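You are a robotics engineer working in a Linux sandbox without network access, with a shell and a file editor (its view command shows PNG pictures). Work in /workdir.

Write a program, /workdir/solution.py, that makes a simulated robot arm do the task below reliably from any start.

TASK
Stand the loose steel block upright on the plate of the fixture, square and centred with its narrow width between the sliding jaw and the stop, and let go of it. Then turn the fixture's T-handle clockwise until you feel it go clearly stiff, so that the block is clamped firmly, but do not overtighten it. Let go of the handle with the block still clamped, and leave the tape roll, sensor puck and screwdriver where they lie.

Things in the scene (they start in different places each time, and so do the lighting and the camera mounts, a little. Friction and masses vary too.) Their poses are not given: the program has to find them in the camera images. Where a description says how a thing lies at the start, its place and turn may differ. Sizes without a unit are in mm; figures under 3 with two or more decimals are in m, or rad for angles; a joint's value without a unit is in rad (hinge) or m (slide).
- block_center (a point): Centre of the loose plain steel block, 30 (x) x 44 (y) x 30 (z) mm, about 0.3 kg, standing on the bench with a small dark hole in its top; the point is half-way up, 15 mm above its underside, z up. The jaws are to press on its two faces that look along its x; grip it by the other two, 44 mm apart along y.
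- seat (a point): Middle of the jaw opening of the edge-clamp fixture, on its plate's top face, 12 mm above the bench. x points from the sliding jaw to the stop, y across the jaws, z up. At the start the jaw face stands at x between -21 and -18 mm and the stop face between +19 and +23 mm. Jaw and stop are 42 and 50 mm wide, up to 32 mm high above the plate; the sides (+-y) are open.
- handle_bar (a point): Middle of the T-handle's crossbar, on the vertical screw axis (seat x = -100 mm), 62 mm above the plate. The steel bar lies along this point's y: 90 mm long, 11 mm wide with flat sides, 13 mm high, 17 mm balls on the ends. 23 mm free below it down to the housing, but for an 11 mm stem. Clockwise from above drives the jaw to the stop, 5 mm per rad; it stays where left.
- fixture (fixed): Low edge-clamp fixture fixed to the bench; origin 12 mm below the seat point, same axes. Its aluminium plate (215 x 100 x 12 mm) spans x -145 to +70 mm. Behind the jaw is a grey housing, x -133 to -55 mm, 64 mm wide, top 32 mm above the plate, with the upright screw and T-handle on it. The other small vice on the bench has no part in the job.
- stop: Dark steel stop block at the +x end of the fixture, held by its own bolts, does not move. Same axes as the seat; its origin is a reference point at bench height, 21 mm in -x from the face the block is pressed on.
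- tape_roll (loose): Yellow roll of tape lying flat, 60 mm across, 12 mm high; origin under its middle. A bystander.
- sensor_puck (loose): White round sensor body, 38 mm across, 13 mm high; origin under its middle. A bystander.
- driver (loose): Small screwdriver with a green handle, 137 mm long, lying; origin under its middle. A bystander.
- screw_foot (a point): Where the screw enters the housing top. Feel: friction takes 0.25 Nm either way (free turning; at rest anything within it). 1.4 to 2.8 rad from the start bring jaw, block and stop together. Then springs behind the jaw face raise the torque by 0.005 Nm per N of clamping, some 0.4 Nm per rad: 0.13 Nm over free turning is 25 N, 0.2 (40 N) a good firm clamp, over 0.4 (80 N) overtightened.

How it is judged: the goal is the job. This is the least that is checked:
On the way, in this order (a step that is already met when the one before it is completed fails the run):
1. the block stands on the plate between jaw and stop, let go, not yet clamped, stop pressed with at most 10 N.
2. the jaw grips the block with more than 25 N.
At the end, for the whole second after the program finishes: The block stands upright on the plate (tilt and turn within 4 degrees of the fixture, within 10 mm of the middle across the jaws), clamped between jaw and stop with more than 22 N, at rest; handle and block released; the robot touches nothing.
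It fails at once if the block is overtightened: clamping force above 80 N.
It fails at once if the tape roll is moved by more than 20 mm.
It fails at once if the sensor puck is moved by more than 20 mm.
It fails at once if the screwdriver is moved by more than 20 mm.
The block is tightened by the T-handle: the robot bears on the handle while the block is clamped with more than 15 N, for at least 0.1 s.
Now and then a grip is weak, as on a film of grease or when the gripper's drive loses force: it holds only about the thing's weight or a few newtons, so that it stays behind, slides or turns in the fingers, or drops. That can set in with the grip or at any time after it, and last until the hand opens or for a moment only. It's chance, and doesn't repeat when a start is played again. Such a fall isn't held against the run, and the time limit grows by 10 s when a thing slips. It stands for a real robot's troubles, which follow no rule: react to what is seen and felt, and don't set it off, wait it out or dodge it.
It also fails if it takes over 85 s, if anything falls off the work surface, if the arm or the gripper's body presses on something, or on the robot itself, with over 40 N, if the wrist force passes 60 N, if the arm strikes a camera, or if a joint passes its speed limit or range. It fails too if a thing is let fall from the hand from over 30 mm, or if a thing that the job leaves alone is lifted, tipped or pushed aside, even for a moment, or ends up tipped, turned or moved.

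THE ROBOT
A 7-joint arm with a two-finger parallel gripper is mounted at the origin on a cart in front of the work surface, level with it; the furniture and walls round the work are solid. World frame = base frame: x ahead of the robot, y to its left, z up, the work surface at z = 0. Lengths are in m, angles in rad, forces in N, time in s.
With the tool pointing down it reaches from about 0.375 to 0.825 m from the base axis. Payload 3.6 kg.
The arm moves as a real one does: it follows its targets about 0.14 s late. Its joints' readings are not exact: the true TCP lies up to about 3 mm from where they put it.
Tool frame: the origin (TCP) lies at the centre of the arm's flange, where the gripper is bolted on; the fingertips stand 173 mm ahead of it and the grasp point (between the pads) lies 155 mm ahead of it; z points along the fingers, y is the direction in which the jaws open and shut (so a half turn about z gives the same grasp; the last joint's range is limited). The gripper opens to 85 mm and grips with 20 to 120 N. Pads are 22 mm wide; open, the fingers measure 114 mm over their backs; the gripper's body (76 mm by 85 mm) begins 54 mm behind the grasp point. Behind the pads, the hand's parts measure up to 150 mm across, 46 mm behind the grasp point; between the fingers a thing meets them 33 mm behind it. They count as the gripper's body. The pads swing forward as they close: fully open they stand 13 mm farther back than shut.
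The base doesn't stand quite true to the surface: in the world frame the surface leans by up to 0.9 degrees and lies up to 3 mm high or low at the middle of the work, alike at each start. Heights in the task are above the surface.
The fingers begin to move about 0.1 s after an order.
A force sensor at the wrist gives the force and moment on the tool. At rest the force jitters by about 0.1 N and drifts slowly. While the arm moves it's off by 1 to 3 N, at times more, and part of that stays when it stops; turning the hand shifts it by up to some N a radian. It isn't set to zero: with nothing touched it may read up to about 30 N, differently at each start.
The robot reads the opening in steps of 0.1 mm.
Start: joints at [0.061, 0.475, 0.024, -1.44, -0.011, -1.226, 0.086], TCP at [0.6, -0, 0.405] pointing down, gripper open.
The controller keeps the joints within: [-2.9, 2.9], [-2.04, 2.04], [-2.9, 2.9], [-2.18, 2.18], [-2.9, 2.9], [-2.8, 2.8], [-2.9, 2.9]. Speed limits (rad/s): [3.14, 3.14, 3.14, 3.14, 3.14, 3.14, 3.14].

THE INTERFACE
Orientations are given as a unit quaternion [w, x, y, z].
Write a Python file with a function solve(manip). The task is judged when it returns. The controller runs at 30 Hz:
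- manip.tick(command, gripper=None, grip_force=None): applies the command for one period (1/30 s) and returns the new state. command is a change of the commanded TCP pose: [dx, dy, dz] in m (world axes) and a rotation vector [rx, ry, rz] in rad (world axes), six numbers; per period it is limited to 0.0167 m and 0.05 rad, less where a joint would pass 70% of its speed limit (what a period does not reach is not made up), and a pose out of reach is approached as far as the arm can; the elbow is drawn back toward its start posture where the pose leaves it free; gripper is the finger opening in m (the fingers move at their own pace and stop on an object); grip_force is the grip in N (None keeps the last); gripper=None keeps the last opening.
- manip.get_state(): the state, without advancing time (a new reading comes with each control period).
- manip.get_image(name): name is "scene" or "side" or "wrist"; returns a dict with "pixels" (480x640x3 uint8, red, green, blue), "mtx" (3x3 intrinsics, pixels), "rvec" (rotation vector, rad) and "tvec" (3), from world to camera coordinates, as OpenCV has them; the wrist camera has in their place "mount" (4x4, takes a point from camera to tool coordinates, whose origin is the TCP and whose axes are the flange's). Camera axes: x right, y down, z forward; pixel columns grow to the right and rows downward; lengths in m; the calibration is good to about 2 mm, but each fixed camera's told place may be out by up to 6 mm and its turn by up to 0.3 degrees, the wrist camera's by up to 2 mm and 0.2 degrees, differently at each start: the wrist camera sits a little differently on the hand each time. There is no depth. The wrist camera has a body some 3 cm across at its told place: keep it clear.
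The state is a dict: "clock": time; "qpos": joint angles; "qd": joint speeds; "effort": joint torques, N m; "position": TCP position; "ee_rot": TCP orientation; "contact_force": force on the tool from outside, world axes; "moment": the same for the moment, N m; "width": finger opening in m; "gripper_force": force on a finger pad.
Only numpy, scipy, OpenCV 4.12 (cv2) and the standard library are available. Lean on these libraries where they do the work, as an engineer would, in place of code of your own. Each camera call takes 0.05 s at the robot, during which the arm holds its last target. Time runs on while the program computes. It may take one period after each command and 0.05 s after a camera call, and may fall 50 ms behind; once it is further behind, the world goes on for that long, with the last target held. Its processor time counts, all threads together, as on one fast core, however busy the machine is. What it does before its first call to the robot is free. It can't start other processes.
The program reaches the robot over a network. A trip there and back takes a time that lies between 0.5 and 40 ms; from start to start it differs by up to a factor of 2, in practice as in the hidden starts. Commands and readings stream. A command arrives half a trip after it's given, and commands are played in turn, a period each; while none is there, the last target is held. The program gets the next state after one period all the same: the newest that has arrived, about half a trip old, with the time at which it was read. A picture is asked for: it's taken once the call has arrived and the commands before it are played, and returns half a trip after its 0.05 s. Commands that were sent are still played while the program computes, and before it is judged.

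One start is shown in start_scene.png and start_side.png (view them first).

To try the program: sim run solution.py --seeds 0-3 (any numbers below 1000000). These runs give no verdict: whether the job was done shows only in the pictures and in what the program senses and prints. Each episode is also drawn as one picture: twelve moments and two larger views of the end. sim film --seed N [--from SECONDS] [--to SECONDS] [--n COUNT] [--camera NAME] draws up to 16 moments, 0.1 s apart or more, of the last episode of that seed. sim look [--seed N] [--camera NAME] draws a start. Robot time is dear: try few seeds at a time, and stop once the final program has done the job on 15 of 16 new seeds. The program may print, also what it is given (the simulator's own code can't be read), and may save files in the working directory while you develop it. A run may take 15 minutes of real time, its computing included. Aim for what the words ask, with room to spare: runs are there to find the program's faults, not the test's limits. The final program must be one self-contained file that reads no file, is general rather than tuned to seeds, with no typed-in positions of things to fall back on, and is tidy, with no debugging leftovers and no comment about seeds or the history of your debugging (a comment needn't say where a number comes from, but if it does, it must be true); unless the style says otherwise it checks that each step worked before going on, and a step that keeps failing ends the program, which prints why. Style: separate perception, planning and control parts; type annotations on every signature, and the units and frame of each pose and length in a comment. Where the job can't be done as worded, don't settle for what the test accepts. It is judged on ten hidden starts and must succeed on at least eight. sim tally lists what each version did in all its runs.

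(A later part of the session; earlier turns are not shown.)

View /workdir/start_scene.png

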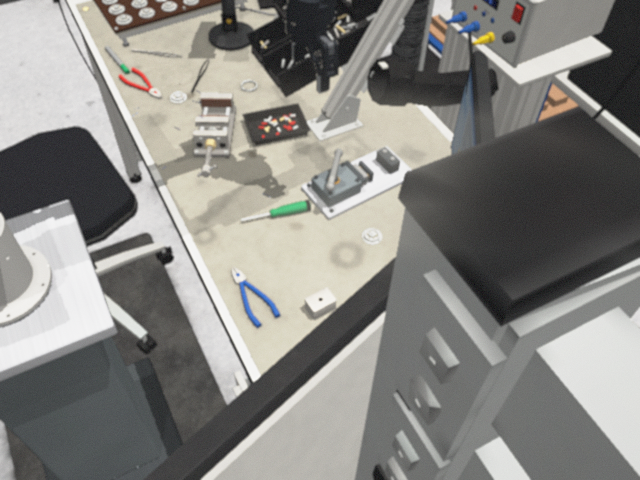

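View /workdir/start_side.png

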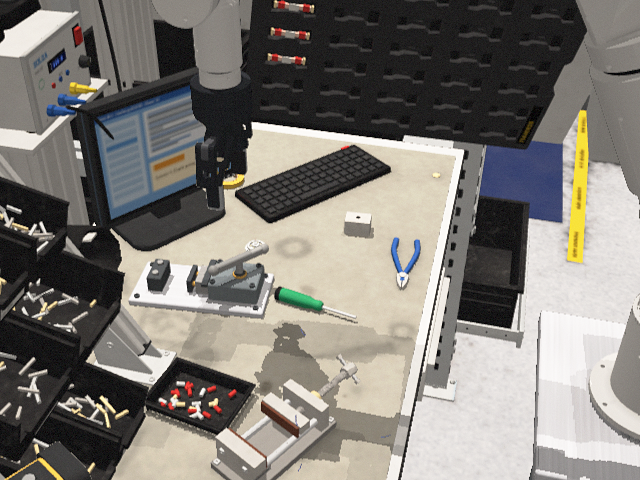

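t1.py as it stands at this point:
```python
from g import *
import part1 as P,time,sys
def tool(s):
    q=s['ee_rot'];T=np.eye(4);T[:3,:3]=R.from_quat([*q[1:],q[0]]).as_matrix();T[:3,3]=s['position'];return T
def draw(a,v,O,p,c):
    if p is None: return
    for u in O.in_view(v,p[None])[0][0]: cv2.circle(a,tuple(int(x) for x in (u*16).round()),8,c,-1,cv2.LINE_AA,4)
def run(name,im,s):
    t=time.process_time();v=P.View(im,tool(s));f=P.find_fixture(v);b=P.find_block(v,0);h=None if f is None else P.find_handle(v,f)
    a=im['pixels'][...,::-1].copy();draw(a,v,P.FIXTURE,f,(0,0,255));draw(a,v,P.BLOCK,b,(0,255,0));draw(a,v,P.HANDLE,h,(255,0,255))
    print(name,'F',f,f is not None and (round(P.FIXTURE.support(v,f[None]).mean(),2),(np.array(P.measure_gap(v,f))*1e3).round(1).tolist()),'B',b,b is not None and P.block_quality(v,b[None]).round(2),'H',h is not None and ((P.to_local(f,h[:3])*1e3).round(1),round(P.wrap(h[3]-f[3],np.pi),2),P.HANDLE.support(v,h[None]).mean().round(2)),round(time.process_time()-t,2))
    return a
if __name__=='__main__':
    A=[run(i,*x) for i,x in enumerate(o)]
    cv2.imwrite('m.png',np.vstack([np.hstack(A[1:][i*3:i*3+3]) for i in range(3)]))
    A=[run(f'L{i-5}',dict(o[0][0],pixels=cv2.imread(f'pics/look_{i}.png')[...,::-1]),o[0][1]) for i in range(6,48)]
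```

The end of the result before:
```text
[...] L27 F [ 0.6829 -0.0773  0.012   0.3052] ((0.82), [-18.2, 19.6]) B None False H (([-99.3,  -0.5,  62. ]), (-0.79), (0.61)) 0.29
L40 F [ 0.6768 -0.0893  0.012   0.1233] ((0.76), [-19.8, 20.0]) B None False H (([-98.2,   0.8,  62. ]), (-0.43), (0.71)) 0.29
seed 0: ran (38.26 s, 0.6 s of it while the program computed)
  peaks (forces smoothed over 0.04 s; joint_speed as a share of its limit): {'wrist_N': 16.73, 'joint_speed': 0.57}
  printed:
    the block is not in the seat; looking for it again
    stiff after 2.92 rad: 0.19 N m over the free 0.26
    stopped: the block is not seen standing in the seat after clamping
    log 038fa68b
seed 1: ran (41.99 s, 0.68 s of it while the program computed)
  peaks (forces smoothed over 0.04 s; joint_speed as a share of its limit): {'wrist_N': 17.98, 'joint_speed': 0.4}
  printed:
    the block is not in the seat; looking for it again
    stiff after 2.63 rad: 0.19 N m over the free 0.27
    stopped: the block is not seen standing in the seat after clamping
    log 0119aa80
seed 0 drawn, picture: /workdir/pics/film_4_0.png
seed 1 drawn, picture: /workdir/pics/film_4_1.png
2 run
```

```bash
cd /workdir; cat > v.py <<'E'
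from t1 import *
def load(k): return pickle.load(open(f'd/{k}.pkl','rb'))
def mont(ims,sel=None,cols=4,sc=.78):
    A=[]
    for i,(c,im,s) in enumerate(ims):
        if sel and i not in sel: continue
        a=(255*(im['pixels'][...,::-1]/255)**.75).astype('uint8').copy();cv2.putText(a,f"{i} {s['clock']:.1f} {c}",(5,470),0,.55,(0,255,255),1);A.append(cv2.resize(a,None,fx=sc,fy=sc,interpolation=cv2.INTER_AREA))
    while len(A)%cols:A.append(A[0]*0)
    cv2.imwrite('m.png',np.vstack([np.hstack(A[i:i+cols]) for i in range(0,len(A),cols)]))
def yaw(s): m=tool(s);return np.arctan2(m[1,0],m[0,0])
def dump(log,pat,n=1):
    for c,u,s in [x for x in log if any(p in x[0] for p in pat.split(','))][::n]: print(f"{s['clock']:.2f}",c.split('/')[-1][:11],(s['position']*1e3).round(1),f"{yaw(s):.3f}",s['contact_force'].round(1),s['moment'].round(3),f"w{s['width']*1e3:.1f} g{s['gripper_force']:.0f}")
def phases(log):
    p=None
    for c,u,s in log:
        if c!=p: print(f"{s['clock']:.1f} {c}");p=c
if __name__=='__main__':
    log,ims=load(sys.argv[1]);mont(ims);phases(log)
    if len(sys.argv)>2: dump(log,sys.argv[2],int(sys.argv[3]))
E
python3 v.py 038fa68b pick,set_down,take_h,turn_h 3
```

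View /workdir/m.png

View /workdir/pics/film_4_0.png

```text
0.1 
0.2 locate_fixture/view_over/view_from/rise
0.2 locate_fixture/view_over/view_from
1.7 seat_block/locate_block/view_over/view_from/rise
1.7 seat_block/locate_block/view_over/view_from
3.6 seat_block/pick
8.5 seat_block/carry
12.1 seat_block/set_down
14.3 seat_block
14.6 seat_block/inspect_seat/view_over/view_from/rise
15.5 seat_block/inspect_seat/view_over/view_from
17.1 seat_block/locate_block/view_over/view_from/rise
17.1 seat_block/locate_block/view_over/view_from
18.3 locate_handle
18.4 tighten
23.8 tighten/take_handle
26.7 tighten/turn_handle
32.5 tighten
33.5 inspect_seat/view_over/view_from/rise
33.9 inspect_seat/view_over/view_from
3.60 pick [ 577.8 -114.9  302.2] -0.876 [  8.7   9.9 -20.1] [ 0.26  -0.111  0.054] w85.5 g0
3.70 pick [ 577.7 -114.9  302.3] -0.875 [  8.7   9.8 -20. ] [ 0.258 -0.114  0.05 ] w83.0 g0
3.80 pick [ 578.  -115.6  301.9] -0.873 [  9.1   9.7 -19.7] [ 0.261 -0.126  0.051] w69.8 g0
3.90 pick [ 580.4 -119.4  299.4] -0.867 [  9.   10.7 -20.5] [ 0.35  -0.114  0.048] w58.2 g0
4.00 pick [ 585.7 -133.1  294.4] -0.870 [  8.1  10.4 -19.9] [ 0.268 -0.124  0.054] w58.0 g0
4.10 pick [ 592.1 -148.2  288. ] -0.872 [  9.3   9.1 -19.8] [ 0.253 -0.13   0.051] w58.0 g0
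4.20 pick [ 598.2 -163.7  281.7] -0.874 [  9.7   9.1 -19.2] [ 0.257 -0.144  0.052] w58.0 g0
4.30 pick [ 603.1 -179.4  276.3] -0.880 [  9.5   9.4 -19.6] [ 0.257 -0.137  0.054] w58.0 g0
4.40 pick [ 606.2 -187.1  273. ] -0.880 [  8.8   9.6 -20. ] [ 0.24  -0.143  0.055] w58.0 g0
4.50 pick [ 607.7 -187.9  270.6] -0.877 [  9.    9.5 -19.6] [ 0.241 -0.117  0.051] w58.0 g0
4.60 pick [ 609.6 -187.2  265.4] -0.873 [  9.5  10.  -18.9] [ 0.251 -0.131  0.054] w58.0 g0
4.70 pick [ 610.4 -186.6  254. ] -0.872 [  8.8   9.1 -19.2] [ 0.259 -0.125  0.055] w58.0 g0
4.80 pick [ 609.9 -186.1  240. ] -0.872 [  8.8   9.4 -20.4] [ 0.262 -0.122  0.053] w58.0 g0
4.90 pick [ 609.5 -185.9  227.2] -0.872 [  9.4   9.4 -20. ] [ 0.253 -0.121  0.05 ] w58.0 g0
5.00 pick [ 609.2 -185.9  218.6] -0.872 [  9.2   9.4 -20.4] [ 0.252 -0.12   0.056] w58.0 g0
5.10 pick [ 609.1 -186.   215.7] -0.872 [  8.8   9.6 -20.2] [ 0.246 -0.132  0.051] w58.0 g0
5.20 pick [ 609.1 -186.1  215.1] -0.872 [  8.9   9.4 -20. ] [ 0.252 -0.132  0.049] w58.0 g0
5.30 pick [ 609.  -186.1  214.6] -0.873 [  9.2   9.7 -19.9] [ 0.255 -0.128  0.051] w58.0 g0
5.40 pick [ 608.9 -186.2  214.2] -0.873 [  8.8   9.9 -20.1] [ 0.25  -0.133  0.051] w58.0 g0
5.50 pick [ 608.9 -186.1  213.8] -0.873 [  8.8   9.5 -20. ] [ 0.249 -0.129  0.053] w58.0 g0
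5.60 pick [ 608.9 -186.1  213.4] -0.873 [  8.8   9.3 -19.9] [ 0.252 -0.133  0.054] w58.0 g0
5.70 pick [ 608.9 -186.1  213.1] -0.874 [  8.8   9.7 -19.8] [ 0.247 -0.132  0.051] w58.0 g0
5.80 pick [ 609.  -186.1  212.8] -0.874 [  9.1   9.7 -19.9] [ 0.25  -0.132  0.055] w58.0 g0
5.90 pick [ 608.9 -186.1  212.5] -0.874 [  9.1   9.5 -19.7] [ 0.25  -0.137  0.049] w58.0 g0
6.00 pick [ 609.  -186.1  212.1] -0.874 [  9.5   9.8 -19.6] [ 0.249 -0.14   0.045] w58.0 g0
6.10 pick [ 609.1 -186.1  211.4] -0.874 [  9.1  10.1 -19.3] [ 0.251 -0.127  0.052] w58.0 g0
6.20 pick [ 609.1 -186.1  208.7] -0.874 [  9.1   9.6 -19.4] [ 0.25  -0.143  0.047] w58.0 g0
6.30 pick [ 609.  -186.1  204.4] -0.874 [  8.6   9.3 -19.7] [ 0.257 -0.134  0.052] w58.0 g0
6.40 pick [ 609.  -186.1  199.5] -0.874 [  8.9   9.6 -20.1] [ 0.249 -0.134  0.049] w58.0 g0
6.50 pick [ 609.  -186.1  194.5] -0.874 [  8.5   9.6 -19.9] [ 0.256 -0.133  0.054] w58.0 g0
6.60 pick [ 609.  -186.1  189.7] -0.874 [  8.9   9.4 -19.9] [ 0.253 -0.132  0.053] w58.0 g0
6.70 pick [ 609.  -186.1  185.3] -0.874 [  9.7   9.8 -19.6] [ 0.253 -0.131  0.05 ] w58.0 g0
6.80 pick [ 609.  -186.1  181.8] -0.874 [  8.8   9.6 -19.9] [ 0.256 -0.124  0.052] w58.0 g0
6.90 pick [ 609.  -186.1  179.5] -0.874 [  8.7   9.6 -19.3] [ 0.254 -0.139  0.055] w58.0 g0
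7.00 pick [ 609.  -186.1  178.5] -0.874 [  8.9  10.  -19.8] [ 0.255 -0.124  0.05 ] w58.0 g0
7.10 pick [ 609.  -186.1  178.3] -0.874 [  9.    9.9 -19.7] [ 0.25  -0.131  0.052] w58.0 g0
7.20 pick [ 608.7 -186.2  178.2] -0.874 [  9.3   8.9 -17. ] [-0.271  0.134  0.056] w46.0 g2
7.30 pick [ 609.  -186.3  178.6] -0.874 [ 9.6 10.1 -2.4] [ 0.353 -0.046  0.04 ] w43.5 g86
7.47 pick [ 609.1 -186.3  178.6] -0.874 [ 9.4  9.8 -4.1] [ 0.354 -0.107  0.052] w43.5 g86
7.57 pick [ 609.1 -186.3  178.6] -0.874 [ 9.3 10.  -3. ] [ 0.387 -0.122  0.052] w43.5 g86
7.67 pick [ 609.  -186.4  178.7] -0.874 [  9.2   9.2 -22. ] [ 0.165 -0.113  0.062] w43.5 g84
7.77 pick [ 607.9 -185.6  182.3] -0.874 [  8.8  10.4 -24. ] [ 0.304 -0.137  0.051] w43.5 g84
7.87 pick [ 607.  -185.5  191. ] -0.874 [  9.    9.8 -23.4] [ 0.258 -0.13   0.048] w43.5 g84
7.97 pick [ 607.4 -185.7  202. ] -0.874 [  8.8   9.7 -23.1] [ 0.249 -0.138  0.042] w43.5 g84
8.07 pick [ 608.4 -185.9  211.9] -0.874 [  8.8  10.2 -23. ] [ 0.246 -0.14   0.052] w43.5 g84
8.17 pick [ 608.9 -186.   219. ] -0.874 [  8.5   9.6 -22.7] [ 0.249 -0.128  0.051] w43.5 g84
8.27 pick [ 608.9 -186.1  222. ] -0.874 [  9.    9.8 -23. ] [ 0.246 -0.124  0.05 ] w43.5 g84
8.43 pick [ 608.8 -186.   222.7] -0.874 [  9.    9.5 -23.3] [ 0.253 -0.125  0.047] w43.5 g84
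12.14 set_down [631.6 -14.  222.3] 0.088 [  5.9  12.  -23.8] [ 0.23  -0.157 -0.032] w43.5 g84
12.24 set_down [631.6 -12.6 222.5] 0.090 [  5.8  12.1 -23.5] [ 0.216 -0.166 -0.038] w43.5 g84
12.34 set_down [631.5 -11.6 222.1] 0.092 [  5.7  12.1 -23.2] [ 0.227 -0.158 -0.027] w43.5 g84
12.44 set_down [631.3 -10.9 220.9] 0.093 [  4.8  12.3 -23.1] [ 0.211 -0.115 -0.033] w43.5 g84
12.54 set_down [631.7 -10.4 218.9] 0.094 [  5.7  12.2 -23.1] [ 0.213 -0.16  -0.032] w43.5 g84
12.64 set_down [632.2 -10.2 216.2] 0.094 [  5.4  12.1 -23. ] [ 0.222 -0.15  -0.032] w43.5 g84
12.74 set_down [632.8 -10.1 213. ] 0.094 [  5.6  11.7 -22.9] [ 0.217 -0.152 -0.031] w43.5 g84
12.84 set_down [633.  -10.1 209.2] 0.094 [  5.5  11.9 -23. ] [ 0.212 -0.168 -0.034] w43.5 g84
12.94 set_down [632.5 -10.1 205.1] 0.094 [  5.6  11.6 -23.4] [ 0.205 -0.151 -0.035] w43.5 g84
13.04 set_down [632.1 -10.1 201.5] 0.094 [  5.8  11.7 -23. ] [ 0.209 -0.148 -0.031] w43.5 g84
13.14 set_down [631.9 -10.2 198.8] 0.094 [  5.8  11.6 -23.3] [ 0.21  -0.158 -0.038] w43.5 g84
13.24 set_down [631.7 -10.2 197.1] 0.094 [  5.6  11.9 -23.5] [ 0.21  -0.149 -0.032] w43.5 g84
13.34 set_down [631.6 -10.2 196.6] 0.094 [  5.5  11.9 -23.3] [ 0.213 -0.146 -0.024] w43.5 g84
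13.44 set_down [631.5 -10.2 196.3] 0.094 [  5.2  12.  -23.3] [ 0.212 -0.142 -0.034] w43.5 g84
13.54 set_down [631.4 -10.2 195.8] 0.094 [  5.2  12.  -23.2] [ 0.215 -0.144 -0.028] w43.5 g84
13.64 set_down [631.3 -10.2 194.9] 0.094 [  5.5  11.6 -23.6] [ 0.207 -0.152 -0.027] w43.5 g84
13.74 set_down [631.3 -10.2 193.9] 0.094 [  5.7  11.8 -23.3] [ 0.214 -0.159 -0.032] w43.5 g84
13.84 set_down [631.3 -10.2 192.9] 0.094 [  5.5  11.7 -23.3] [ 0.215 -0.154 -0.03 ] w43.5 g84
13.94 set_down [631.4 -10.2 191.9] 0.094 [  5.2  11.9 -23.2] [ 0.215 -0.145 -0.031] w43.5 g84
14.04 set_down [631.4 -10.2 191. ] 0.094 [  5.5  12.3 -23.2] [ 0.225 -0.147 -0.032] w43.5 g84
14.14 set_down [631.4 -10.2 190. ] 0.094 [  5.5  12.6 -20.9] [ 0.235 -0.142 -0.03 ] w43.5 g84
14.24 set_down [631.4 -10.1 189.9] 0.095 [  5.7  12.7 -13. ] [ 0.153 -0.096 -0.042] w43.5 g85
23.86 take_handle [529.4 -20.2 274. ] 1.136 [  1.8  10.2 -19.9] [ 0.215 -0.205 -0.083] w40.0 g0
23.96 take_handle [528.6 -19.5 273.7] 1.141 [  2.   10.3 -20. ] [ 0.229 -0.192 -0.08 ] w40.0 g0
24.06 take_handle [529.  -19.  273.5] 1.143 [  1.6  10.1 -20.3] [ 0.219 -0.206 -0.084] w40.0 g0
24.16 take_handle [529.5 -18.5 273.2] 1.143 [  1.6  10.1 -19.6] [ 0.225 -0.204 -0.086] w40.0 g0
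24.26 take_handle [530.  -18.1 272.9] 1.144 [  2.    9.9 -20. ] [ 0.211 -0.209 -0.088] w40.0 g0
24.36 take_handle [530.4 -17.4 272.7] 1.144 [  1.5   9.9 -19.8] [ 0.208 -0.204 -0.084] w40.0 g0
24.46 take_handle [530.8 -16.2 272.6] 1.146 [  1.2   9.6 -19.8] [ 0.205 -0.195 -0.076] w40.0 g0
24.56 take_handle [531.  -15.5 272.6] 1.147 [  1.4  10.3 -19.7] [ 0.226 -0.199 -0.084] w40.0 g0
24.66 take_handle [530.9 -16.  271.8] 1.146 [  1.4  10.6 -19.5] [ 0.223 -0.191 -0.081] w40.0 g0
24.76 take_handle [531.  -16.9 269.5] 1.145 [  0.9  10.2 -20. ] [ 0.224 -0.183 -0.082] w40.0 g0
24.86 take_handle [531.5 -17.9 266.1] 1.143 [  2.   10.2 -19.8] [ 0.222 -0.196 -0.077] w40.0 g0
24.96 take_handle [532.4 -18.  261.7] 1.142 [  1.5  10.4 -19.7] [ 0.223 -0.206 -0.083] w40.0 g0
25.06 take_handle [532.1 -17.8 255.7] 1.143 [  1.9  10.  -19.9] [ 0.221 -0.19  -0.083] w40.0 g0
25.16 take_handle [531.6 -17.7 249.5] 1.143 [  1.5   9.5 -19.6] [ 0.22  -0.189 -0.082] w40.0 g0
25.26 take_handle [531.3 -17.6 243.8] 1.143 [  1.8   9.5 -19.8] [ 0.217 -0.196 -0.076] w40.0 g0
25.36 take_handle [531.1 -17.6 238.9] 1.143 [  1.3  10.1 -19.8] [ 0.221 -0.205 -0.087] w40.0 g0
25.46 take_handle [530.9 -17.6 235.3] 1.143 [  1.2  10.3 -20.2] [ 0.218 -0.2   -0.086] w40.0 g0
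25.56 take_handle [530.8 -17.6 233.4] 1.143 [  1.5  10.2 -20.1] [ 0.215 -0.198 -0.082] w40.0 g0
25.66 take_handle [530.3 -17.6 232.6] 1.143 [  1.5  10.3 -19.9] [ 0.218 -0.203 -0.082] w40.0 g0
25.76 take_handle [529.8 -17.6 232.1] 1.143 [  1.6  10.3 -19.3] [ 0.218 -0.2   -0.081] w40.0 g0
25.86 take_handle [529.3 -17.6 231.8] 1.143 [  1.3  10.3 -19.6] [ 0.223 -0.188 -0.083] w40.0 g0
25.96 take_handle [529.8 -17.6 232.1] 1.143 [  1.5   9.8 -19.5] [ 0.219 -0.204 -0.086] w40.0 g0
26.06 take_handle [530.2 -17.6 232.3] 1.143 [  1.5   9.9 -19.2] [ 0.22  -0.2   -0.091] w40.0 g0
26.16 take_handle [530.4 -17.6 232.5] 1.143 [  1.7   9.8 -20. ] [ 0.213 -0.203 -0.086] w27.9 g0
26.26 take_handle [530.7 -17.6 232.5] 1.139 [  2.    8.1 -19.1] [-0.303 -0.935 -0.136] w13.0 g4
26.36 take_handle [531.1 -17.9 232.8] 1.145 [  2.1   8.9 -18.2] [ 0.059 -0.188  0.154] w9.3 g80
26.46 take_handle [531.1 -17.9 232.8] 1.144 [  2.9   8.4 -19.7] [-0.095 -0.383  0.169] w9.3 g80
26.56 take_handle [531.1 -17.9 232.9] 1.144 [  3.5   8.7 -20.6] [-0.104 -0.503  0.166] w9.3 g80
26.66 take_handle [531.2 -17.9 232.9] 1.144 [  3.8   8.5 -20.3] [-0.093 -0.559  0.161] w9.3 g80
26.76 turn_handle [531.2 -17.9 232.9] 1.144 [  3.9   8.2 -20.4] [-0.079 -0.591  0.173] w9.3 g80
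26.86 turn_handle [531.3 -17.9 232.8] 1.142 [  3.6   8.4 -19.8] [-0.061 -0.586  0.172] w9.3 g80
26.96 turn_handle [531.3 -18.  232.9] 1.131 [  3.6   8.6 -18.9] [-0.037 -0.57   0.177] w9.3 g80
27.06 turn_handle [531.3 -18.  232.8] 1.106 [  3.9   8.9 -18.6] [-0.007 -0.545  0.178] w9.3 g80
27.16 turn_handle [531.4 -18.  232.9] 1.067 [  3.4   8.8 -18.1] [ 0.02  -0.511  0.182] w9.3 g80
27.26 turn_handle [531.4 -18.  232.9] 1.015 [  3.8   9.5 -18.4] [ 0.008 -0.487  0.182] w9.3 g80
27.36 turn_handle [531.4 -18.  232.9] 0.958 [  3.2   9.6 -18.4] [-0.008 -0.475  0.18 ] w9.3 g80
27.46 turn_handle [531.5 -18.  232.9] 0.898 [  3.4   9.7 -18. ] [-0.013 -0.457  0.178] w9.3 g80
27.56 turn_handle [531.5 -18.1 232.9] 0.838 [  3.7   9.7 -18.5] [-0.024 -0.45   0.184] w9.3 g80
27.66 turn_handle [531.5 -18.1 232.9] 0.778 [  3.8  10.2 -18.4] [-0.04  -0.459  0.189] w9.3 g80
27.76 turn_handle [531.5 -18.1 232.9] 0.718 [  3.8  10.4 -18.4] [-0.04  -0.455  0.193] w9.3 g80
27.86 turn_handle [531.6 -18.1 232.9] 0.658 [  3.9  10.1 -18.6] [-0.017 -0.445  0.191] w9.3 g80
27.96 turn_handle [531.6 -18.1 232.9] 0.598 [  4.2  10.2 -19. ] [-0.008 -0.434  0.197] w9.3 g80
28.06 turn_handle [531.6 -18.2 233. ] 0.538 [  4.7  10.4 -18.2] [ 0.006 -0.427  0.2  ] w9.3 g80
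28.16 turn_handle [531.6 -18.2 233. ] 0.478 [  4.8  10.9 -19. ] [ 0.019 -0.408  0.202] w9.3 g80
28.26 turn_handle [531.7 -18.2 233. ] 0.418 [  3.8  11.1 -19. ] [ 0.037 -0.403  0.211] w9.3 g80
28.36 turn_handle [531.7 -18.2 233. ] 0.358 [  4.6  11.3 -18.4] [ 0.042 -0.402  0.212] w9.3 g80
28.46 turn_handle [531.7 -18.2 233. ] 0.298 [  4.4  11.  -19.1] [ 0.045 -0.409  0.214] w9.3 g80
28.56 turn_handle [531.7 -18.2 233. ] 0.238 [  4.9  10.8 -19.3] [ 0.051 -0.409  0.229] w9.3 g80
28.66 turn_handle [531.7 -18.2 233. ] 0.178 [  5.7  11.2 -18.4] [ 0.084 -0.413  0.226] w9.3 g80
28.76 turn_handle [531.7 -18.2 233. ] 0.118 [  5.4  11.5 -18.6] [ 0.101 -0.402  0.23 ] w9.3 g80
28.86 turn_handle [531.7 -18.2 233. ] 0.058 [  5.6  11.4 -18.7] [ 0.093 -0.397  0.24 ] w9.3 g80
28.96 turn_handle [531.7 -18.2 233. ] -0.002 [  6.2  11.8 -18.6] [ 0.096 -0.404  0.244] w9.3 g80
29.06 turn_handle [531.7 -18.2 233. ] -0.062 [  6.3  11.8 -18.6] [ 0.103 -0.414  0.255] w9.3 g80
29.16 turn_handle [531.8 -18.2 233.1] -0.122 [  7.4  10.8 -18.8] [ 0.1   -0.417  0.252] w9.3 g80
29.26 turn_handle [531.8 -18.2 233.1] -0.182 [  6.4  11.2 -19.1] [ 0.102 -0.422  0.256] w9.3 g80
29.36 turn_handle [531.8 -18.2 233.1] -0.242 [  6.7  11.  -18.8] [ 0.107 -0.419  0.264] w9.3 g80
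29.46 turn_handle [531.8 -18.2 233.1] -0.301 [  6.8  11.6 -19.1] [ 0.105 -0.425  0.269] w9.3 g80
29.56 turn_handle [531.8 -18.2 233.1] -0.361 [  7.2  11.5 -19.7] [ 0.104 -0.426  0.281] w9.3 g80
29.66 turn_handle [531.8 -18.2 233.1] -0.421 [  7.8  10.9 -19.7] [ 0.097 -0.439  0.282] w9.3 g80
29.76 turn_handle [531.8 -18.2 233.1] -0.481 [  7.6  11.6 -18.6] [ 0.089 -0.433  0.285] w9.3 g80
29.86 turn_handle [531.8 -18.2 233.1] -0.541 [  8.2  11.2 -19. ] [ 0.081 -0.435  0.294] w9.3 g80
29.96 turn_handle [531.8 -18.2 233.1] -0.601 [  8.5  11.  -19.3] [ 0.067 -0.447  0.294] w9.3 g80
30.06 turn_handle [531.8 -18.2 233.1] -0.661 [  8.3  10.1 -18.8] [ 0.046 -0.445  0.303] w9.3 g80
30.16 turn_handle [531.8 -18.2 233.1] -0.721 [  8.5  10.2 -18.8] [ 0.043 -0.455  0.308] w9.3 g80
30.26 turn_handle [531.8 -18.2 233.1] -0.781 [  8.8  10.4 -19.4] [ 0.026 -0.461  0.309] w9.3 g80
30.36 turn_handle [531.8 -18.2 233.1] -0.841 [  9.    9.4 -19.8] [ 0.022 -0.467  0.316] w9.3 g80
30.46 turn_handle [531.8 -18.2 233.1] -0.901 [  9.1   9.2 -19.3] [ 0.011 -0.467  0.318] w9.3 g80
30.56 turn_handle [531.9 -18.2 233.1] -0.961 [  8.8   8.9 -18.8] [ 0.005 -0.455  0.323] w9.3 g80
30.66 turn_handle [531.9 -18.2 233.1] -1.021 [  9.1   8.8 -18.9] [-0.    -0.461  0.331] w9.3 g80
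30.76 turn_handle [531.9 -18.2 233.1] -1.081 [  9.    9.1 -19. ] [-0.006 -0.465  0.334] w9.3 g80
30.86 turn_handle [531.9 -18.2 233.2] -1.141 [  9.1   8.8 -19.2] [-0.024 -0.484  0.338] w9.3 g80
30.96 turn_handle [531.9 -18.2 233.2] -1.201 [  9.2   7.9 -18.7] [-0.038 -0.485  0.336] w9.3 g80
31.06 turn_handle [531.9 -18.2 233.2] -1.261 [  9.6   7.9 -19.6] [-0.057 -0.499  0.344] w9.3 g80
31.16 turn_handle [531.9 -18.2 233.2] -1.321 [  9.8   8.1 -19.7] [-0.059 -0.499  0.351] w9.3 g80
31.26 turn_handle [531.9 -18.2 233.2] -1.381 [  9.8   8.2 -20. ] [-0.068 -0.495  0.371] w9.3 g80
31.36 turn_handle [531.9 -18.2 233.2] -1.441 [  9.6   7.3 -19.4] [-0.079 -0.485  0.399] w9.3 g80
31.46 turn_handle [531.9 -18.2 233.2] -1.500 [  9.2   7.2 -18.8] [-0.101 -0.467  0.428] w9.3 g80
31.56 turn_handle [531.9 -18.2 233.2] -1.558 [  9.7   6.5 -19.2] [-0.111 -0.471  0.452] w9.3 g80
31.66 turn_handle [531.9 -18.2 233.2] -1.608 [  9.9   6.6 -19.6] [-0.135 -0.486  0.482] w9.3 g80
31.76 turn_handle [531.9 -18.2 233.2] -1.650 [  9.5   6.7 -19.3] [-0.133 -0.48   0.497] w9.3 g80
31.86 turn_handle [532.  -18.1 233.1] -1.683 [  8.5   6.5 -15.9] [-0.088 -0.267  0.509] w9.3 g81
31.96 turn_handle [532.3 -17.6 233.1] -1.705 [ 8.1  7.1 -9.8] [ 0.179 -0.257  0.516] w9.3 g82
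32.06 turn_handle [532.6 -17.3 233. ] -1.729 [ 7.6  5.9 -7.4] [-0.024 -0.227  0.534] w9.3 g82
32.16 turn_handle [532.7 -17.4 233.1] -1.754 [  7.5   5.5 -12.2] [-0.07  -0.228  0.546] w9.3 g81
32.26 turn_handle [532.9 -17.5 233.1] -1.780 [  7.6   5.4 -17.3] [-0.074 -0.237  0.563] w9.3 g81
32.36 turn_handle [532.6 -17.6 233.2] -1.799 [  8.    5.2 -20.1] [-0.085 -0.229  0.563] w9.3 g80
32.46 turn_handle [532.3 -17.9 233.2] -1.808 [  9.2   4.7 -24.8] [-0.265 -0.44   0.571] w9.3 g79
```

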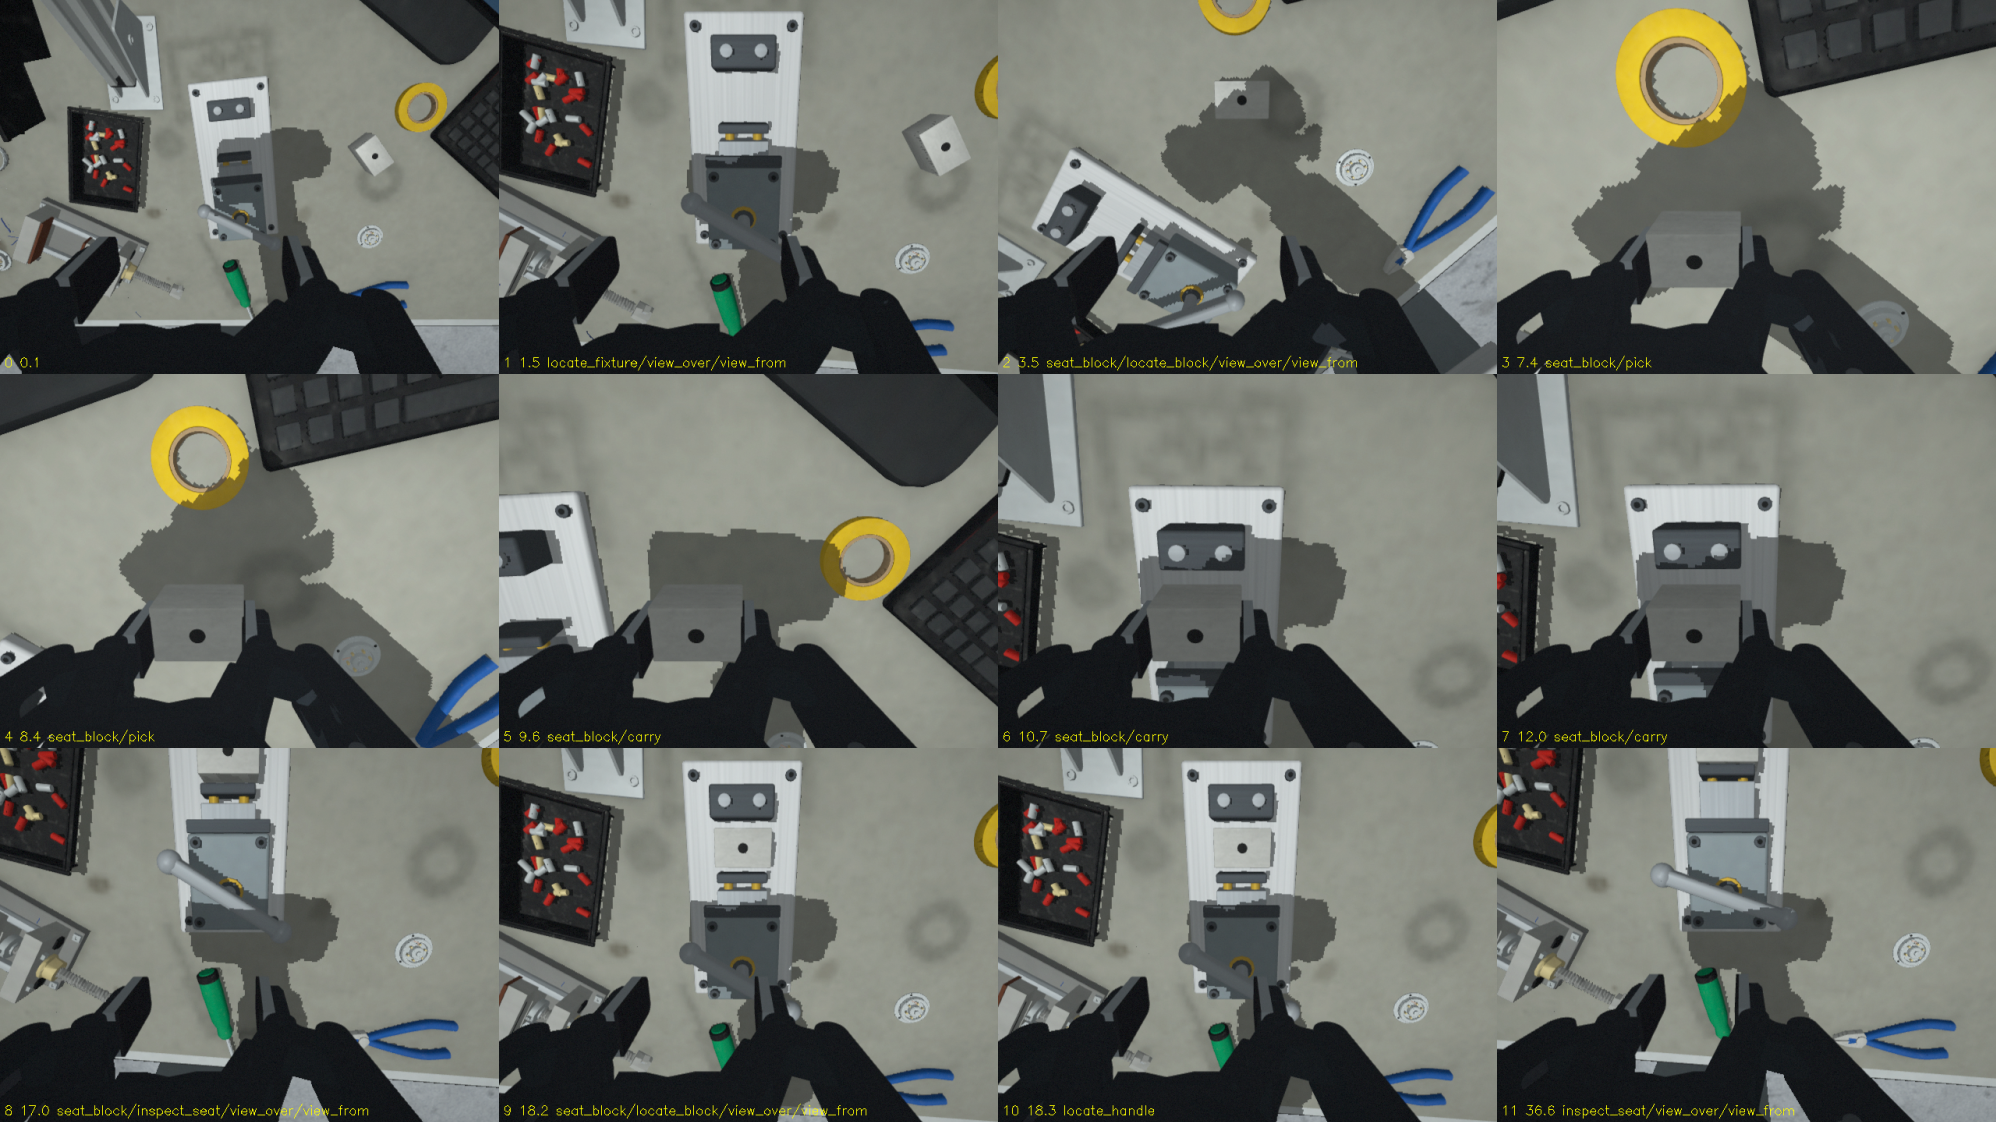

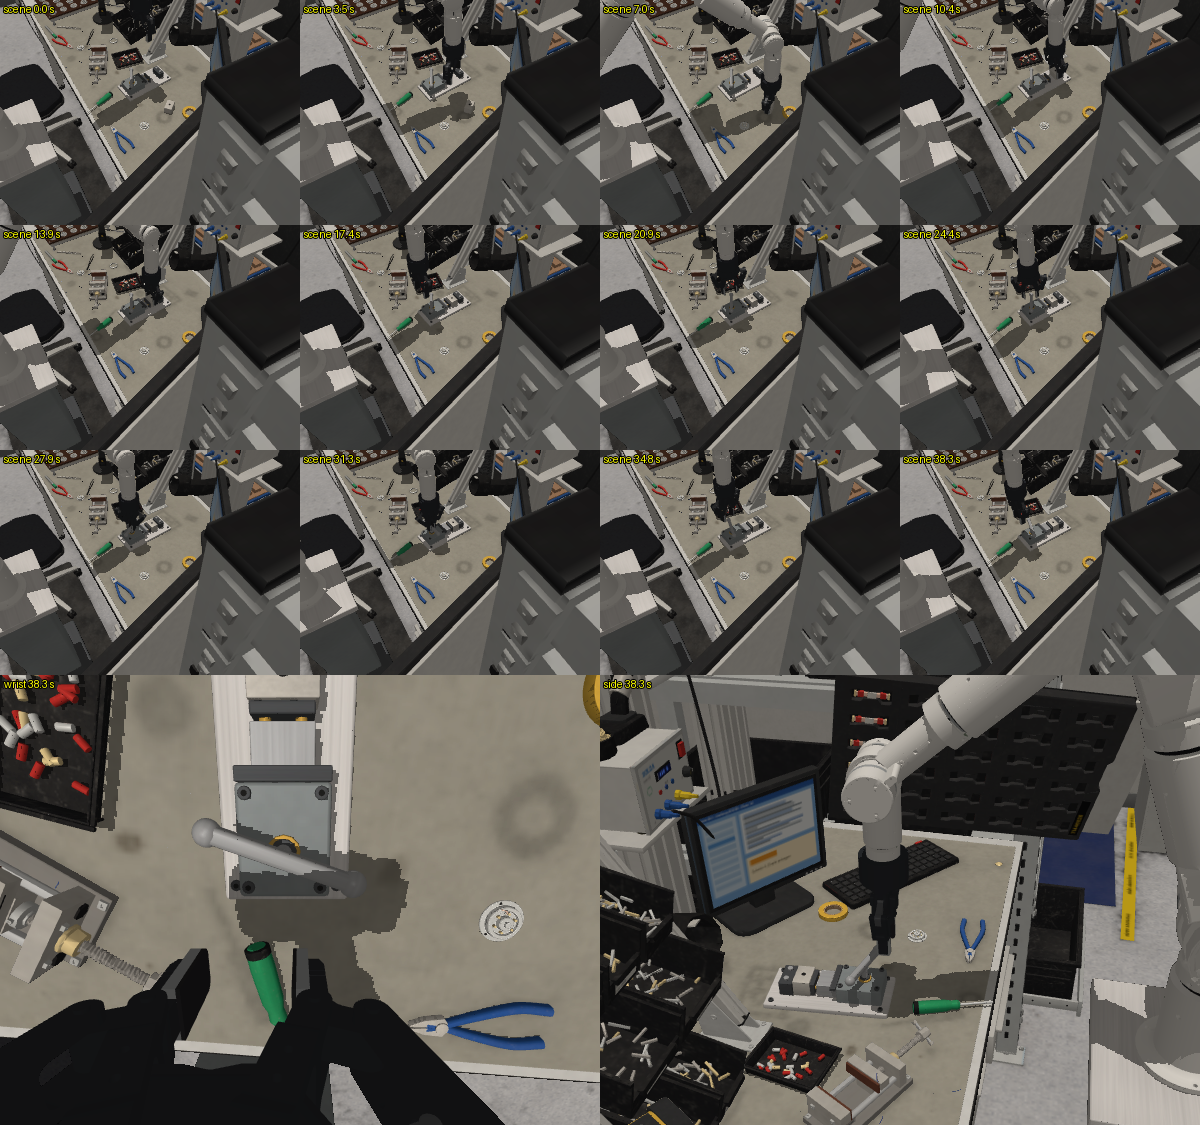

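```bash
cd /workdir; cat > tr.py <<'E'
from v import *
log,ims=load(sys.argv[1]);c=np.cumsum([u[:3] for _,u,_ in log],0)+log[0][2]['position']
for (n,u,s),p in list(zip(log,c))[::2]:
    if float(sys.argv[2])<s['clock']<float(sys.argv[3]):print(f"{s['clock']:.2f}",n[-10:],(p*1e3).round(1),(s['position']*1e3).round(1),s['qpos'][:3],s['qd'][[0,2]].round(3))
E
python3 tr.py 038fa68b 9.7 13; python3 tr.py 0119aa80 11 16
```

```text
9.72 lock/carry [ 643.9 -131.9  223. ] [ 644.2 -137.   226.3] [-0.2716  0.727   0.2124] [ 0.027 -0.035]
9.78 lock/carry [ 643.2 -124.7  223. ] [ 643.7 -136.9  225.8] [-0.2676  0.7278  0.2066] [ 0.116 -0.158]
9.85 lock/carry [ 642.3 -115.5  223. ] [ 643.1 -134.8  225.9] [-0.2593  0.7276  0.1989] [ 0.161 -0.078]
9.92 lock/carry [ 641.2 -104.6  223. ] [ 643.  -127.1  224. ] [-0.2458  0.7277  0.195 ] [ 0.236 -0.053]
9.98 lock/carry [640.1 -92.6 223. ] [ 642.6 -116.7  221.7] [-0.2286  0.7273  0.1911] [ 0.274 -0.055]
10.05 lock/carry [638.8 -79.9 223. ] [ 641.5 -104.9  220.8] [-0.2091  0.7241  0.1873] [ 0.307 -0.055]
10.12 lock/carry [637.5 -67.  223. ] [640.6 -91.8 221. ] [-0.1878  0.7196  0.1841] [ 0.326 -0.036]
10.18 lock/carry [636.3 -54.3 223. ] [639.8 -77.8 221.2] [-0.165   0.7153  0.1809] [ 0.355 -0.071]
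10.25 lock/carry [635.1 -42.3 223. ] [638.6 -64.3 221.3] [-0.1415  0.7114  0.1761] [ 0.348 -0.071]
10.32 lock/carry [634.1 -31.5 223. ] [637.3 -51.3 221.3] [-0.1185  0.708   0.1715] [ 0.341 -0.068]
10.38 lock/carry [633.2 -22.2 223. ] [636.2 -38.6 221.3] [-0.0961  0.7052  0.167 ] [ 0.331 -0.065]
10.45 lock/carry [632.5 -15.1 223. ] [635.  -26.4 221.4] [-0.0741  0.7028  0.1625] [ 0.327 -0.072]
10.52 lock/carry [632.  -10.4 223. ] [633.9 -15.8 221.7] [-0.0555  0.7005  0.159 ] [ 0.216 -0.061]
10.58 lock/carry [631.8  -8.8 223. ] [632.9 -10.6 222.1] [-0.0437  0.6987  0.1538] [ 0.145 -0.079]
10.72 lock/carry [631.8  -8.8 223. ] [631.8  -6.7 222.7] [-0.0326  0.697   0.1466] [ 0.028 -0.039]
10.78 lock/carry [631.8  -8.8 223. ] [631.6  -7.2 222.9] [-0.0314  0.6968  0.1438] [ 0.013 -0.043]
10.85 lock/carry [631.8  -8.8 223. ] [631.3  -7.9 222.9] [-0.0307  0.6968  0.1409] [ 0.009 -0.043]
10.92 lock/carry [631.8  -8.8 223. ] [631.1  -8.8 222.9] [-0.0303  0.6968  0.1381] [ 0.004 -0.043]
10.98 lock/carry [631.9  -8.6 223. ] [630.8  -9.9 222.9] [-0.0301  0.6968  0.1352] [-0.001 -0.042]
11.05 lock/carry [632.1  -8.2 223. ] [630.5 -11.2 222.9] [-0.0303  0.6968  0.1324] [-0.005 -0.041]
11.12 lock/carry [632.3  -7.5 223. ] [630.2 -12.6 222.9] [-0.0303  0.6969  0.1293] [ 0.039 -0.083]
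11.18 lock/carry [632.6  -6.5 223. ] [630.  -11.8 223.4] [-0.027   0.6968  0.1262] [ 0.056 -0.006]
11.25 lock/carry [632.8  -5.9 222.9] [630.4  -9.1 223.9] [-0.0223  0.6968  0.1253] [ 0.073 -0.025]
11.32 lock/carry [633.   -5.7 222.7] [631.2  -6.9 224.5] [-0.0176  0.6968  0.1233] [ 0.067 -0.032]
11.38 lock/carry [633.   -6.  222.4] [631.8  -5.2 225. ] [-0.0134  0.6968  0.121 ] [ 0.059 -0.037]
11.45 lock/carry [632.9  -6.7 222. ] [632.2  -4.  225. ] [-0.0098  0.6975  0.1184] [ 0.048 -0.038]
11.52 lock/carry [632.8  -7.5 221.6] [632.3  -3.2 224.3] [-0.0069  0.699   0.1158] [ 0.039 -0.04 ]
11.58 lock/carry [632.6  -8.5 221.4] [632.3  -2.9 223.4] [-0.0046  0.7007  0.1132] [ 0.028 -0.041]
11.65 lock/carry [632.5  -9.5 221.4] [632.2  -3.1 222.7] [-0.0032  0.7021  0.1105] [ 0.012 -0.036]
11.72 lock/carry [632.3 -10.4 221.4] [632.1  -4.2 222.2] [-0.0034  0.7032  0.1079] [-0.009 -0.046]
11.78 lock/carry [632.2 -11.1 221.6] [632.  -6. 222.] [-0.0042  0.704   0.1051] [-0.017 -0.039]
11.85 lock/carry [632.1 -11.4 221.8] [631.9  -7.8 221.9] [-0.0055  0.7044  0.1026] [-0.023 -0.037]
11.92 lock/carry [632.  -11.3 222.1] [631.9  -9.9 221.9] [-0.0073  0.7045  0.1002] [-0.029 -0.033]
12.04 lock/carry [632.  -11.1 222.2] [631.7 -14.1 222.2] [-0.0115  0.7046  0.0965] [-0.022 -0.04 ]
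12.11 k/set_down [632.  -11.1 222.2] [631.6 -14.6 222.4] [-0.011   0.7045  0.0947] [ 0.028 -0.009]
12.18 k/set_down [632.  -11.1 222.2] [631.6 -13.4 222.4] [-0.0089  0.7046  0.094 ] [ 0.033 -0.017]
12.24 k/set_down [632.  -11.1 221.8] [631.6 -12.6 222.5] [-0.0065  0.7048  0.0925] [ 0.034 -0.026]
12.31 k/set_down [632.  -11.1 220.9] [631.6 -11.9 222.3] [-0.0043  0.7053  0.0907] [ 0.033 -0.027]
12.38 k/set_down [632.  -11.1 219.5] [631.5 -11.3 221.8] [-0.0022  0.7062  0.0889] [ 0.031 -0.028]
12.44 k/set_down [632.  -11.1 217.6] [631.3 -10.9 220.9] [-0.0002  0.7076  0.087 ] [ 0.027 -0.028]
12.51 k/set_down [632.  -11.1 215.4] [631.6 -10.6 219.7] [0.0015 0.7097 0.0852] [ 0.023 -0.028]
12.57 k/set_down [632.  -11.1 213. ] [631.8 -10.3 218.1] [0.003  0.7123 0.0833] [ 0.023 -0.028]
12.64 k/set_down [632.  -11.1 210.5] [632.2 -10.2 216.2] [0.0044 0.7154 0.0814] [ 0.02  -0.027]
12.71 k/set_down [632.  -11.1 207.9] [632.6 -10.1 214.1] [0.0057 0.7188 0.0796] [ 0.019 -0.028]
12.78 k/set_down [632.  -11.1 205.3] [633.  -10.1 211.9] [0.0069 0.7223 0.0778] [ 0.018 -0.028]
12.84 k/set_down [632.  -11.1 202.9] [633.  -10.1 209.2] [0.008  0.7259 0.076 ] [ 0.016 -0.025]
12.91 k/set_down [632.  -11.1 200.7] [632.7 -10.1 206.4] [0.0091 0.7296 0.0743] [ 0.016 -0.026]
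12.97 k/set_down [632.  -11.1 198.9] [632.3 -10.1 203.8] [0.0101 0.7331 0.0727] [ 0.014 -0.024]
11.01 block/pick [ 437.4 -398.8  183.2] [ 436.9 -398.   189.3] [-0.6349  0.7137 -0.0397] [-0.009  0.014]
11.07 block/pick [ 437.4 -398.8  180.9] [ 436.9 -398.   186.4] [-0.6354  0.718  -0.0389] [-0.008  0.012]
11.14 block/pick [ 437.4 -398.8  179.2] [ 436.9 -398.   183.8] [-0.636   0.7217 -0.0381] [-0.008  0.011]
11.21 block/pick [ 437.4 -398.8  178.1] [ 436.9 -398.   181.5] [-0.6364  0.725  -0.0374] [-0.007  0.01 ]
11.28 block/pick [ 437.4 -398.8  177.7] [ 436.9 -398.   179.8] [-0.6369  0.7274 -0.0367] [-0.006  0.01 ]
11.34 block/pick [ 437.4 -398.8  177.7] [ 436.9 -398.   178.7] [-0.6373  0.729  -0.0362] [-0.004  0.008]
11.41 block/pick [ 437.4 -398.8  177.7] [ 436.9 -398.   178.2] [-0.6376  0.7296 -0.0356] [-0.006  0.008]
11.47 block/pick [ 437.4 -398.8  177.7] [ 437.  -398.   178.1] [-0.638   0.7298 -0.0351] [-0.004  0.007]
11.54 block/pick [ 437.4 -398.8  177.7] [ 437. -398.  178.] [-0.6383  0.7298 -0.0346] [-0.004  0.007]
11.61 block/pick [ 437.4 -398.8  177.7] [ 436.9 -398.4  178.2] [-0.6388  0.7296 -0.0345] [-0.01   0.001]
11.68 block/pick [ 437.4 -398.8  177.7] [ 437.2 -398.3  178.5] [-0.6384  0.7293 -0.0342] [ 0.015 -0.003]
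11.74 block/pick [ 437.4 -398.8  177.7] [ 437.2 -398.3  178.5] [-0.6383  0.7292 -0.0341] [-0.008  0.002]
11.88 block/pick [ 437.4 -398.8  178. ] [ 437.2 -398.4  178.5] [-0.6389  0.7292 -0.0334] [-0.003  0.004]
11.94 block/pick [ 437.4 -398.8  180.2] [ 437.2 -398.4  178.5] [-0.6391  0.7292 -0.0332] [-0.002  0.005]
12.01 block/pick [ 437.4 -398.8  184.2] [ 437.2 -398.4  178.5] [-0.6392  0.7292 -0.0329] [-0.002  0.006]
12.07 block/pick [ 437.4 -398.8  189.4] [ 436.9 -398.2  178.6] [-0.6401  0.7285 -0.0321] [-0.018  0.015]
12.14 block/pick [ 437.4 -398.8  195.4] [ 435.9 -397.2  180.4] [-0.6404  0.7253 -0.0315] [0.    0.009]
12.21 block/pick [ 437.4 -398.8  201.8] [ 435.3 -396.5  185. ] [-0.6404  0.7176 -0.0312] [-0.001 -0.001]
12.28 block/pick [ 437.4 -398.8  208.1] [ 435.1 -396.4  191.3] [-0.6404  0.7078 -0.0312] [0. 0.]
12.34 block/pick [ 437.4 -398.8  213.8] [ 435.7 -396.9  198.6] [-0.6404  0.6973 -0.0312] [0.002 0.001]
12.41 block/pick [ 437.4 -398.8  218.4] [ 436.4 -397.4  205.7] [-0.6404  0.6873 -0.0312] [-0.003  0.003]
12.47 block/pick [ 437.4 -398.8  221.6] [ 436.9 -397.8  211.9] [-0.6406  0.6784 -0.0309] [-0.003  0.005]
12.54 block/pick [ 437.4 -398.8  222.7] [ 436.9 -397.9  216.9] [-0.6408  0.6713 -0.0306] [-0.004  0.005]
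12.61 block/pick [ 437.4 -398.8  222.7] [ 436.9 -397.9  220.2] [-0.6411  0.6666 -0.0303] [-0.005  0.006]
12.68 block/pick [ 437.4 -398.8  222.7] [ 436.9 -397.9  221.8] [-0.6414  0.6643 -0.0298] [-0.004  0.007]
12.74 block/pick [ 437.4 -398.8  222.7] [ 436.9 -397.9  222.3] [-0.6417  0.6635 -0.0294] [-0.005  0.007]
12.87 lock/carry [ 437.5 -398.7  222.7] [ 436.9 -397.9  222.6] [-0.6422  0.6631 -0.0287] [-0.003  0.004]
12.93 lock/carry [ 438.1 -397.4  222.7] [ 436.9 -397.9  222.6] [-0.6423  0.663  -0.0284] [-0.001  0.006]
13.00 lock/carry [ 439.4 -395.   222.7] [ 437.1 -397.8  222.8] [-0.6423  0.6627 -0.0279] [0.001 0.01 ]
13.07 lock/carry [ 441.3 -391.5  222.7] [ 437.5 -397.4  223.2] [-0.6416  0.6619 -0.0274] [0.028 0.007]
13.13 lock/carry [ 443.7 -387.   222.7] [ 439.1 -395.8  223.9] [-0.6384  0.6607 -0.0265] [0.069 0.019]
13.20 lock/carry [ 446.6 -381.5  222.7] [ 441.1 -392.3  224. ] [-0.6326  0.6589 -0.025 ] [0.103 0.023]
13.27 lock/carry [ 450.  -375.1  222.7] [ 443.4 -387.5  223.7] [-0.6248  0.6569 -0.0234] [0.131 0.026]
13.33 lock/carry [ 453.9 -367.9  222.7] [ 446.3 -381.7  223.5] [-0.6151  0.6545 -0.0215] [0.157 0.029]
13.40 lock/carry [ 458.1 -359.9  222.7] [ 449.7 -375.1  223.3] [-0.6039  0.6519 -0.0195] [0.179 0.033]
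13.47 lock/carry [ 462.7 -351.3  222.7] [ 453.5 -367.7  223.2] [-0.5913  0.6491 -0.0172] [0.199 0.036]
13.53 lock/carry [ 467.7 -342.   222.7] [ 457.8 -359.7  223.1] [-0.5773  0.6461 -0.0147] [0.217 0.039]
13.60 lock/carry [ 472.9 -332.2  222.7] [ 462.3 -351.   223.1] [-0.5623  0.6432 -0.012 ] [0.235 0.041]
13.67 lock/carry [ 478.4 -321.9  222.7] [ 467.3 -341.7  223.1] [-0.5461  0.6403 -0.0091] [0.25  0.044]
13.73 lock/carry [ 484.1 -311.2  222.7] [ 472.4 -331.9  223. ] [-0.529   0.6375 -0.0061] [0.263 0.047]
13.80 lock/carry [ 490.  -300.1  222.7] [ 477.9 -321.7  223. ] [-0.511   0.635  -0.0028] [0.276 0.05 ]
13.87 lock/carry [ 496.  -288.8  222.7] [ 483.6 -311.   223. ] [-0.4923  0.6327  0.0006] [0.285 0.052]
13.93 lock/carry [ 502.2 -277.2  222.7] [ 489.4 -300.   223. ] [-0.4731  0.6307  0.0042] [0.293 0.055]
14.00 lock/carry [ 508.4 -265.5  222.7] [ 495.4 -288.8  223. ] [-0.4533  0.6291  0.0079] [0.299 0.056]
14.07 lock/carry [ 514.7 -253.8  222.7] [ 501.5 -277.3  223. ] [-0.4333  0.6279  0.0118] [0.302 0.059]
14.13 lock/carry [ 520.9 -242.   222.7] [ 507.7 -265.7  223. ] [-0.413   0.627   0.0157] [0.305 0.06 ]
14.20 lock/carry [ 527.2 -230.4  222.7] [ 513.9 -254.   222.9] [-0.3927  0.6267  0.0198] [0.304 0.062]
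14.27 lock/carry [ 533.3 -218.8  222.7] [ 520.  -242.2  222.8] [-0.3724  0.6266  0.0239] [0.303 0.062]
14.33 lock/carry [ 539.3 -207.5  222.7] [ 525.8 -230.3  222.7] [-0.3524  0.6266  0.028 ] [0.297 0.062]
14.40 lock/carry [ 545.2 -196.4  222.7] [ 531.1 -218.6  222.7] [-0.3328  0.6266  0.0321] [0.291 0.061]
14.47 lock/carry [ 550.9 -185.7  222.7] [ 536.6 -207.2  223.5] [-0.3136  0.6266  0.0361] [0.282 0.059]
14.53 lock/carry [ 556.4 -175.4  222.7] [ 543.  -196.4  224.6] [-0.2951  0.6269  0.04  ] [0.274 0.058]
14.60 lock/carry [ 561.7 -165.6  222.7] [ 549.4 -185.8  225. ] [-0.2772  0.6289  0.0438] [0.264 0.057]
14.67 lock/carry [ 566.6 -156.3  222.7] [ 555.4 -175.6  224.6] [-0.26    0.6321  0.0476] [0.253 0.055]
14.73 lock/carry [ 571.2 -147.6  222.7] [ 560.8 -165.6  224.2] [-0.2436  0.6356  0.0511] [0.242 0.051]
14.80 lock/carry [ 575.5 -139.7  222.7] [ 565.8 -155.9  223.8] [-0.2278  0.6392  0.0543] [0.231 0.047]
14.87 lock/carry [ 579.3 -132.5  222.7] [ 570.5 -146.8  223.5] [-0.2128  0.6427  0.0572] [0.22  0.041]
14.93 lock/carry [ 582.7 -126.1  222.7] [ 574.9 -138.   223.2] [-0.1986  0.646   0.0599] [0.209 0.037]
15.00 lock/carry [ 585.6 -120.6  222.7] [ 579.  -129.7  223.1] [-0.185   0.6491  0.0621] [0.198 0.03 ]
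15.07 lock/carry [ 588.1 -116.1  222.7] [ 582.5 -122.8  223. ] [-0.1744  0.6518  0.0645] [0.126 0.018]
15.13 lock/carry [ 589.9 -112.5  222.7] [ 585.1 -118.5  222.9] [-0.1669  0.6544  0.0653] [0.105 0.011]
15.20 lock/carry [ 591.2 -110.1  222.7] [ 587.4 -114.7  222.9] [-0.1605  0.6566  0.066 ] [0.088 0.007]
15.27 lock/carry [ 591.9 -108.9  222.7] [ 589.2 -111.7  222.9] [-0.1553  0.6584  0.0664] [ 0.069 -0.   ]
15.39 lock/carry [ 591.9 -108.8  222.7] [ 591.1 -108.3  222.9] [-0.1493  0.6604  0.0664] [ 0.026 -0.   ]
15.46 lock/carry [ 591.4 -107.2  222.7] [ 591.5 -107.7  222.8] [-0.1481  0.6609  0.0663] [0.012 0.   ]
15.53 lock/carry [ 589.9 -102.8  222.7] [ 591.5 -107.5  222.9] [-0.147   0.6609  0.0654] [ 0.022 -0.029]
15.59 lock/carry [587.6 -96.  222.7] [ 591.3 -107.4  222.9] [-0.1455  0.6609  0.0632] [ 0.021 -0.036]
15.66 lock/carry [584.6 -87.2 222.7] [ 589.6 -107.1  221.9] [-0.141   0.6608  0.0575] [ 0.177 -0.175]
15.72 lock/carry [581.  -76.9 222.7] [ 586.3 -101.5  221. ] [-0.1283  0.6574  0.0519] [ 0.238 -0.031]
15.79 lock/carry [577.1 -65.5 222.7] [583.8 -89.7 220.9] [-0.1108  0.6512  0.0533] [0.289 0.068]
15.86 lock/carry [573.  -53.4 222.7] [581.5 -76.1 221.1] [-0.0876  0.6437  0.0519] [ 0.364 -0.052]
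15.93 lock/carry [568.8 -41.1 222.7] [578.1 -63.2 221.7] [-0.0634  0.6357  0.0482] [ 0.361 -0.056]
15.99 lock/carry [564.7 -29.  222.7] [574.1 -50.7 222. ] [-0.0395  0.6283  0.0445] [ 0.356 -0.053]
```

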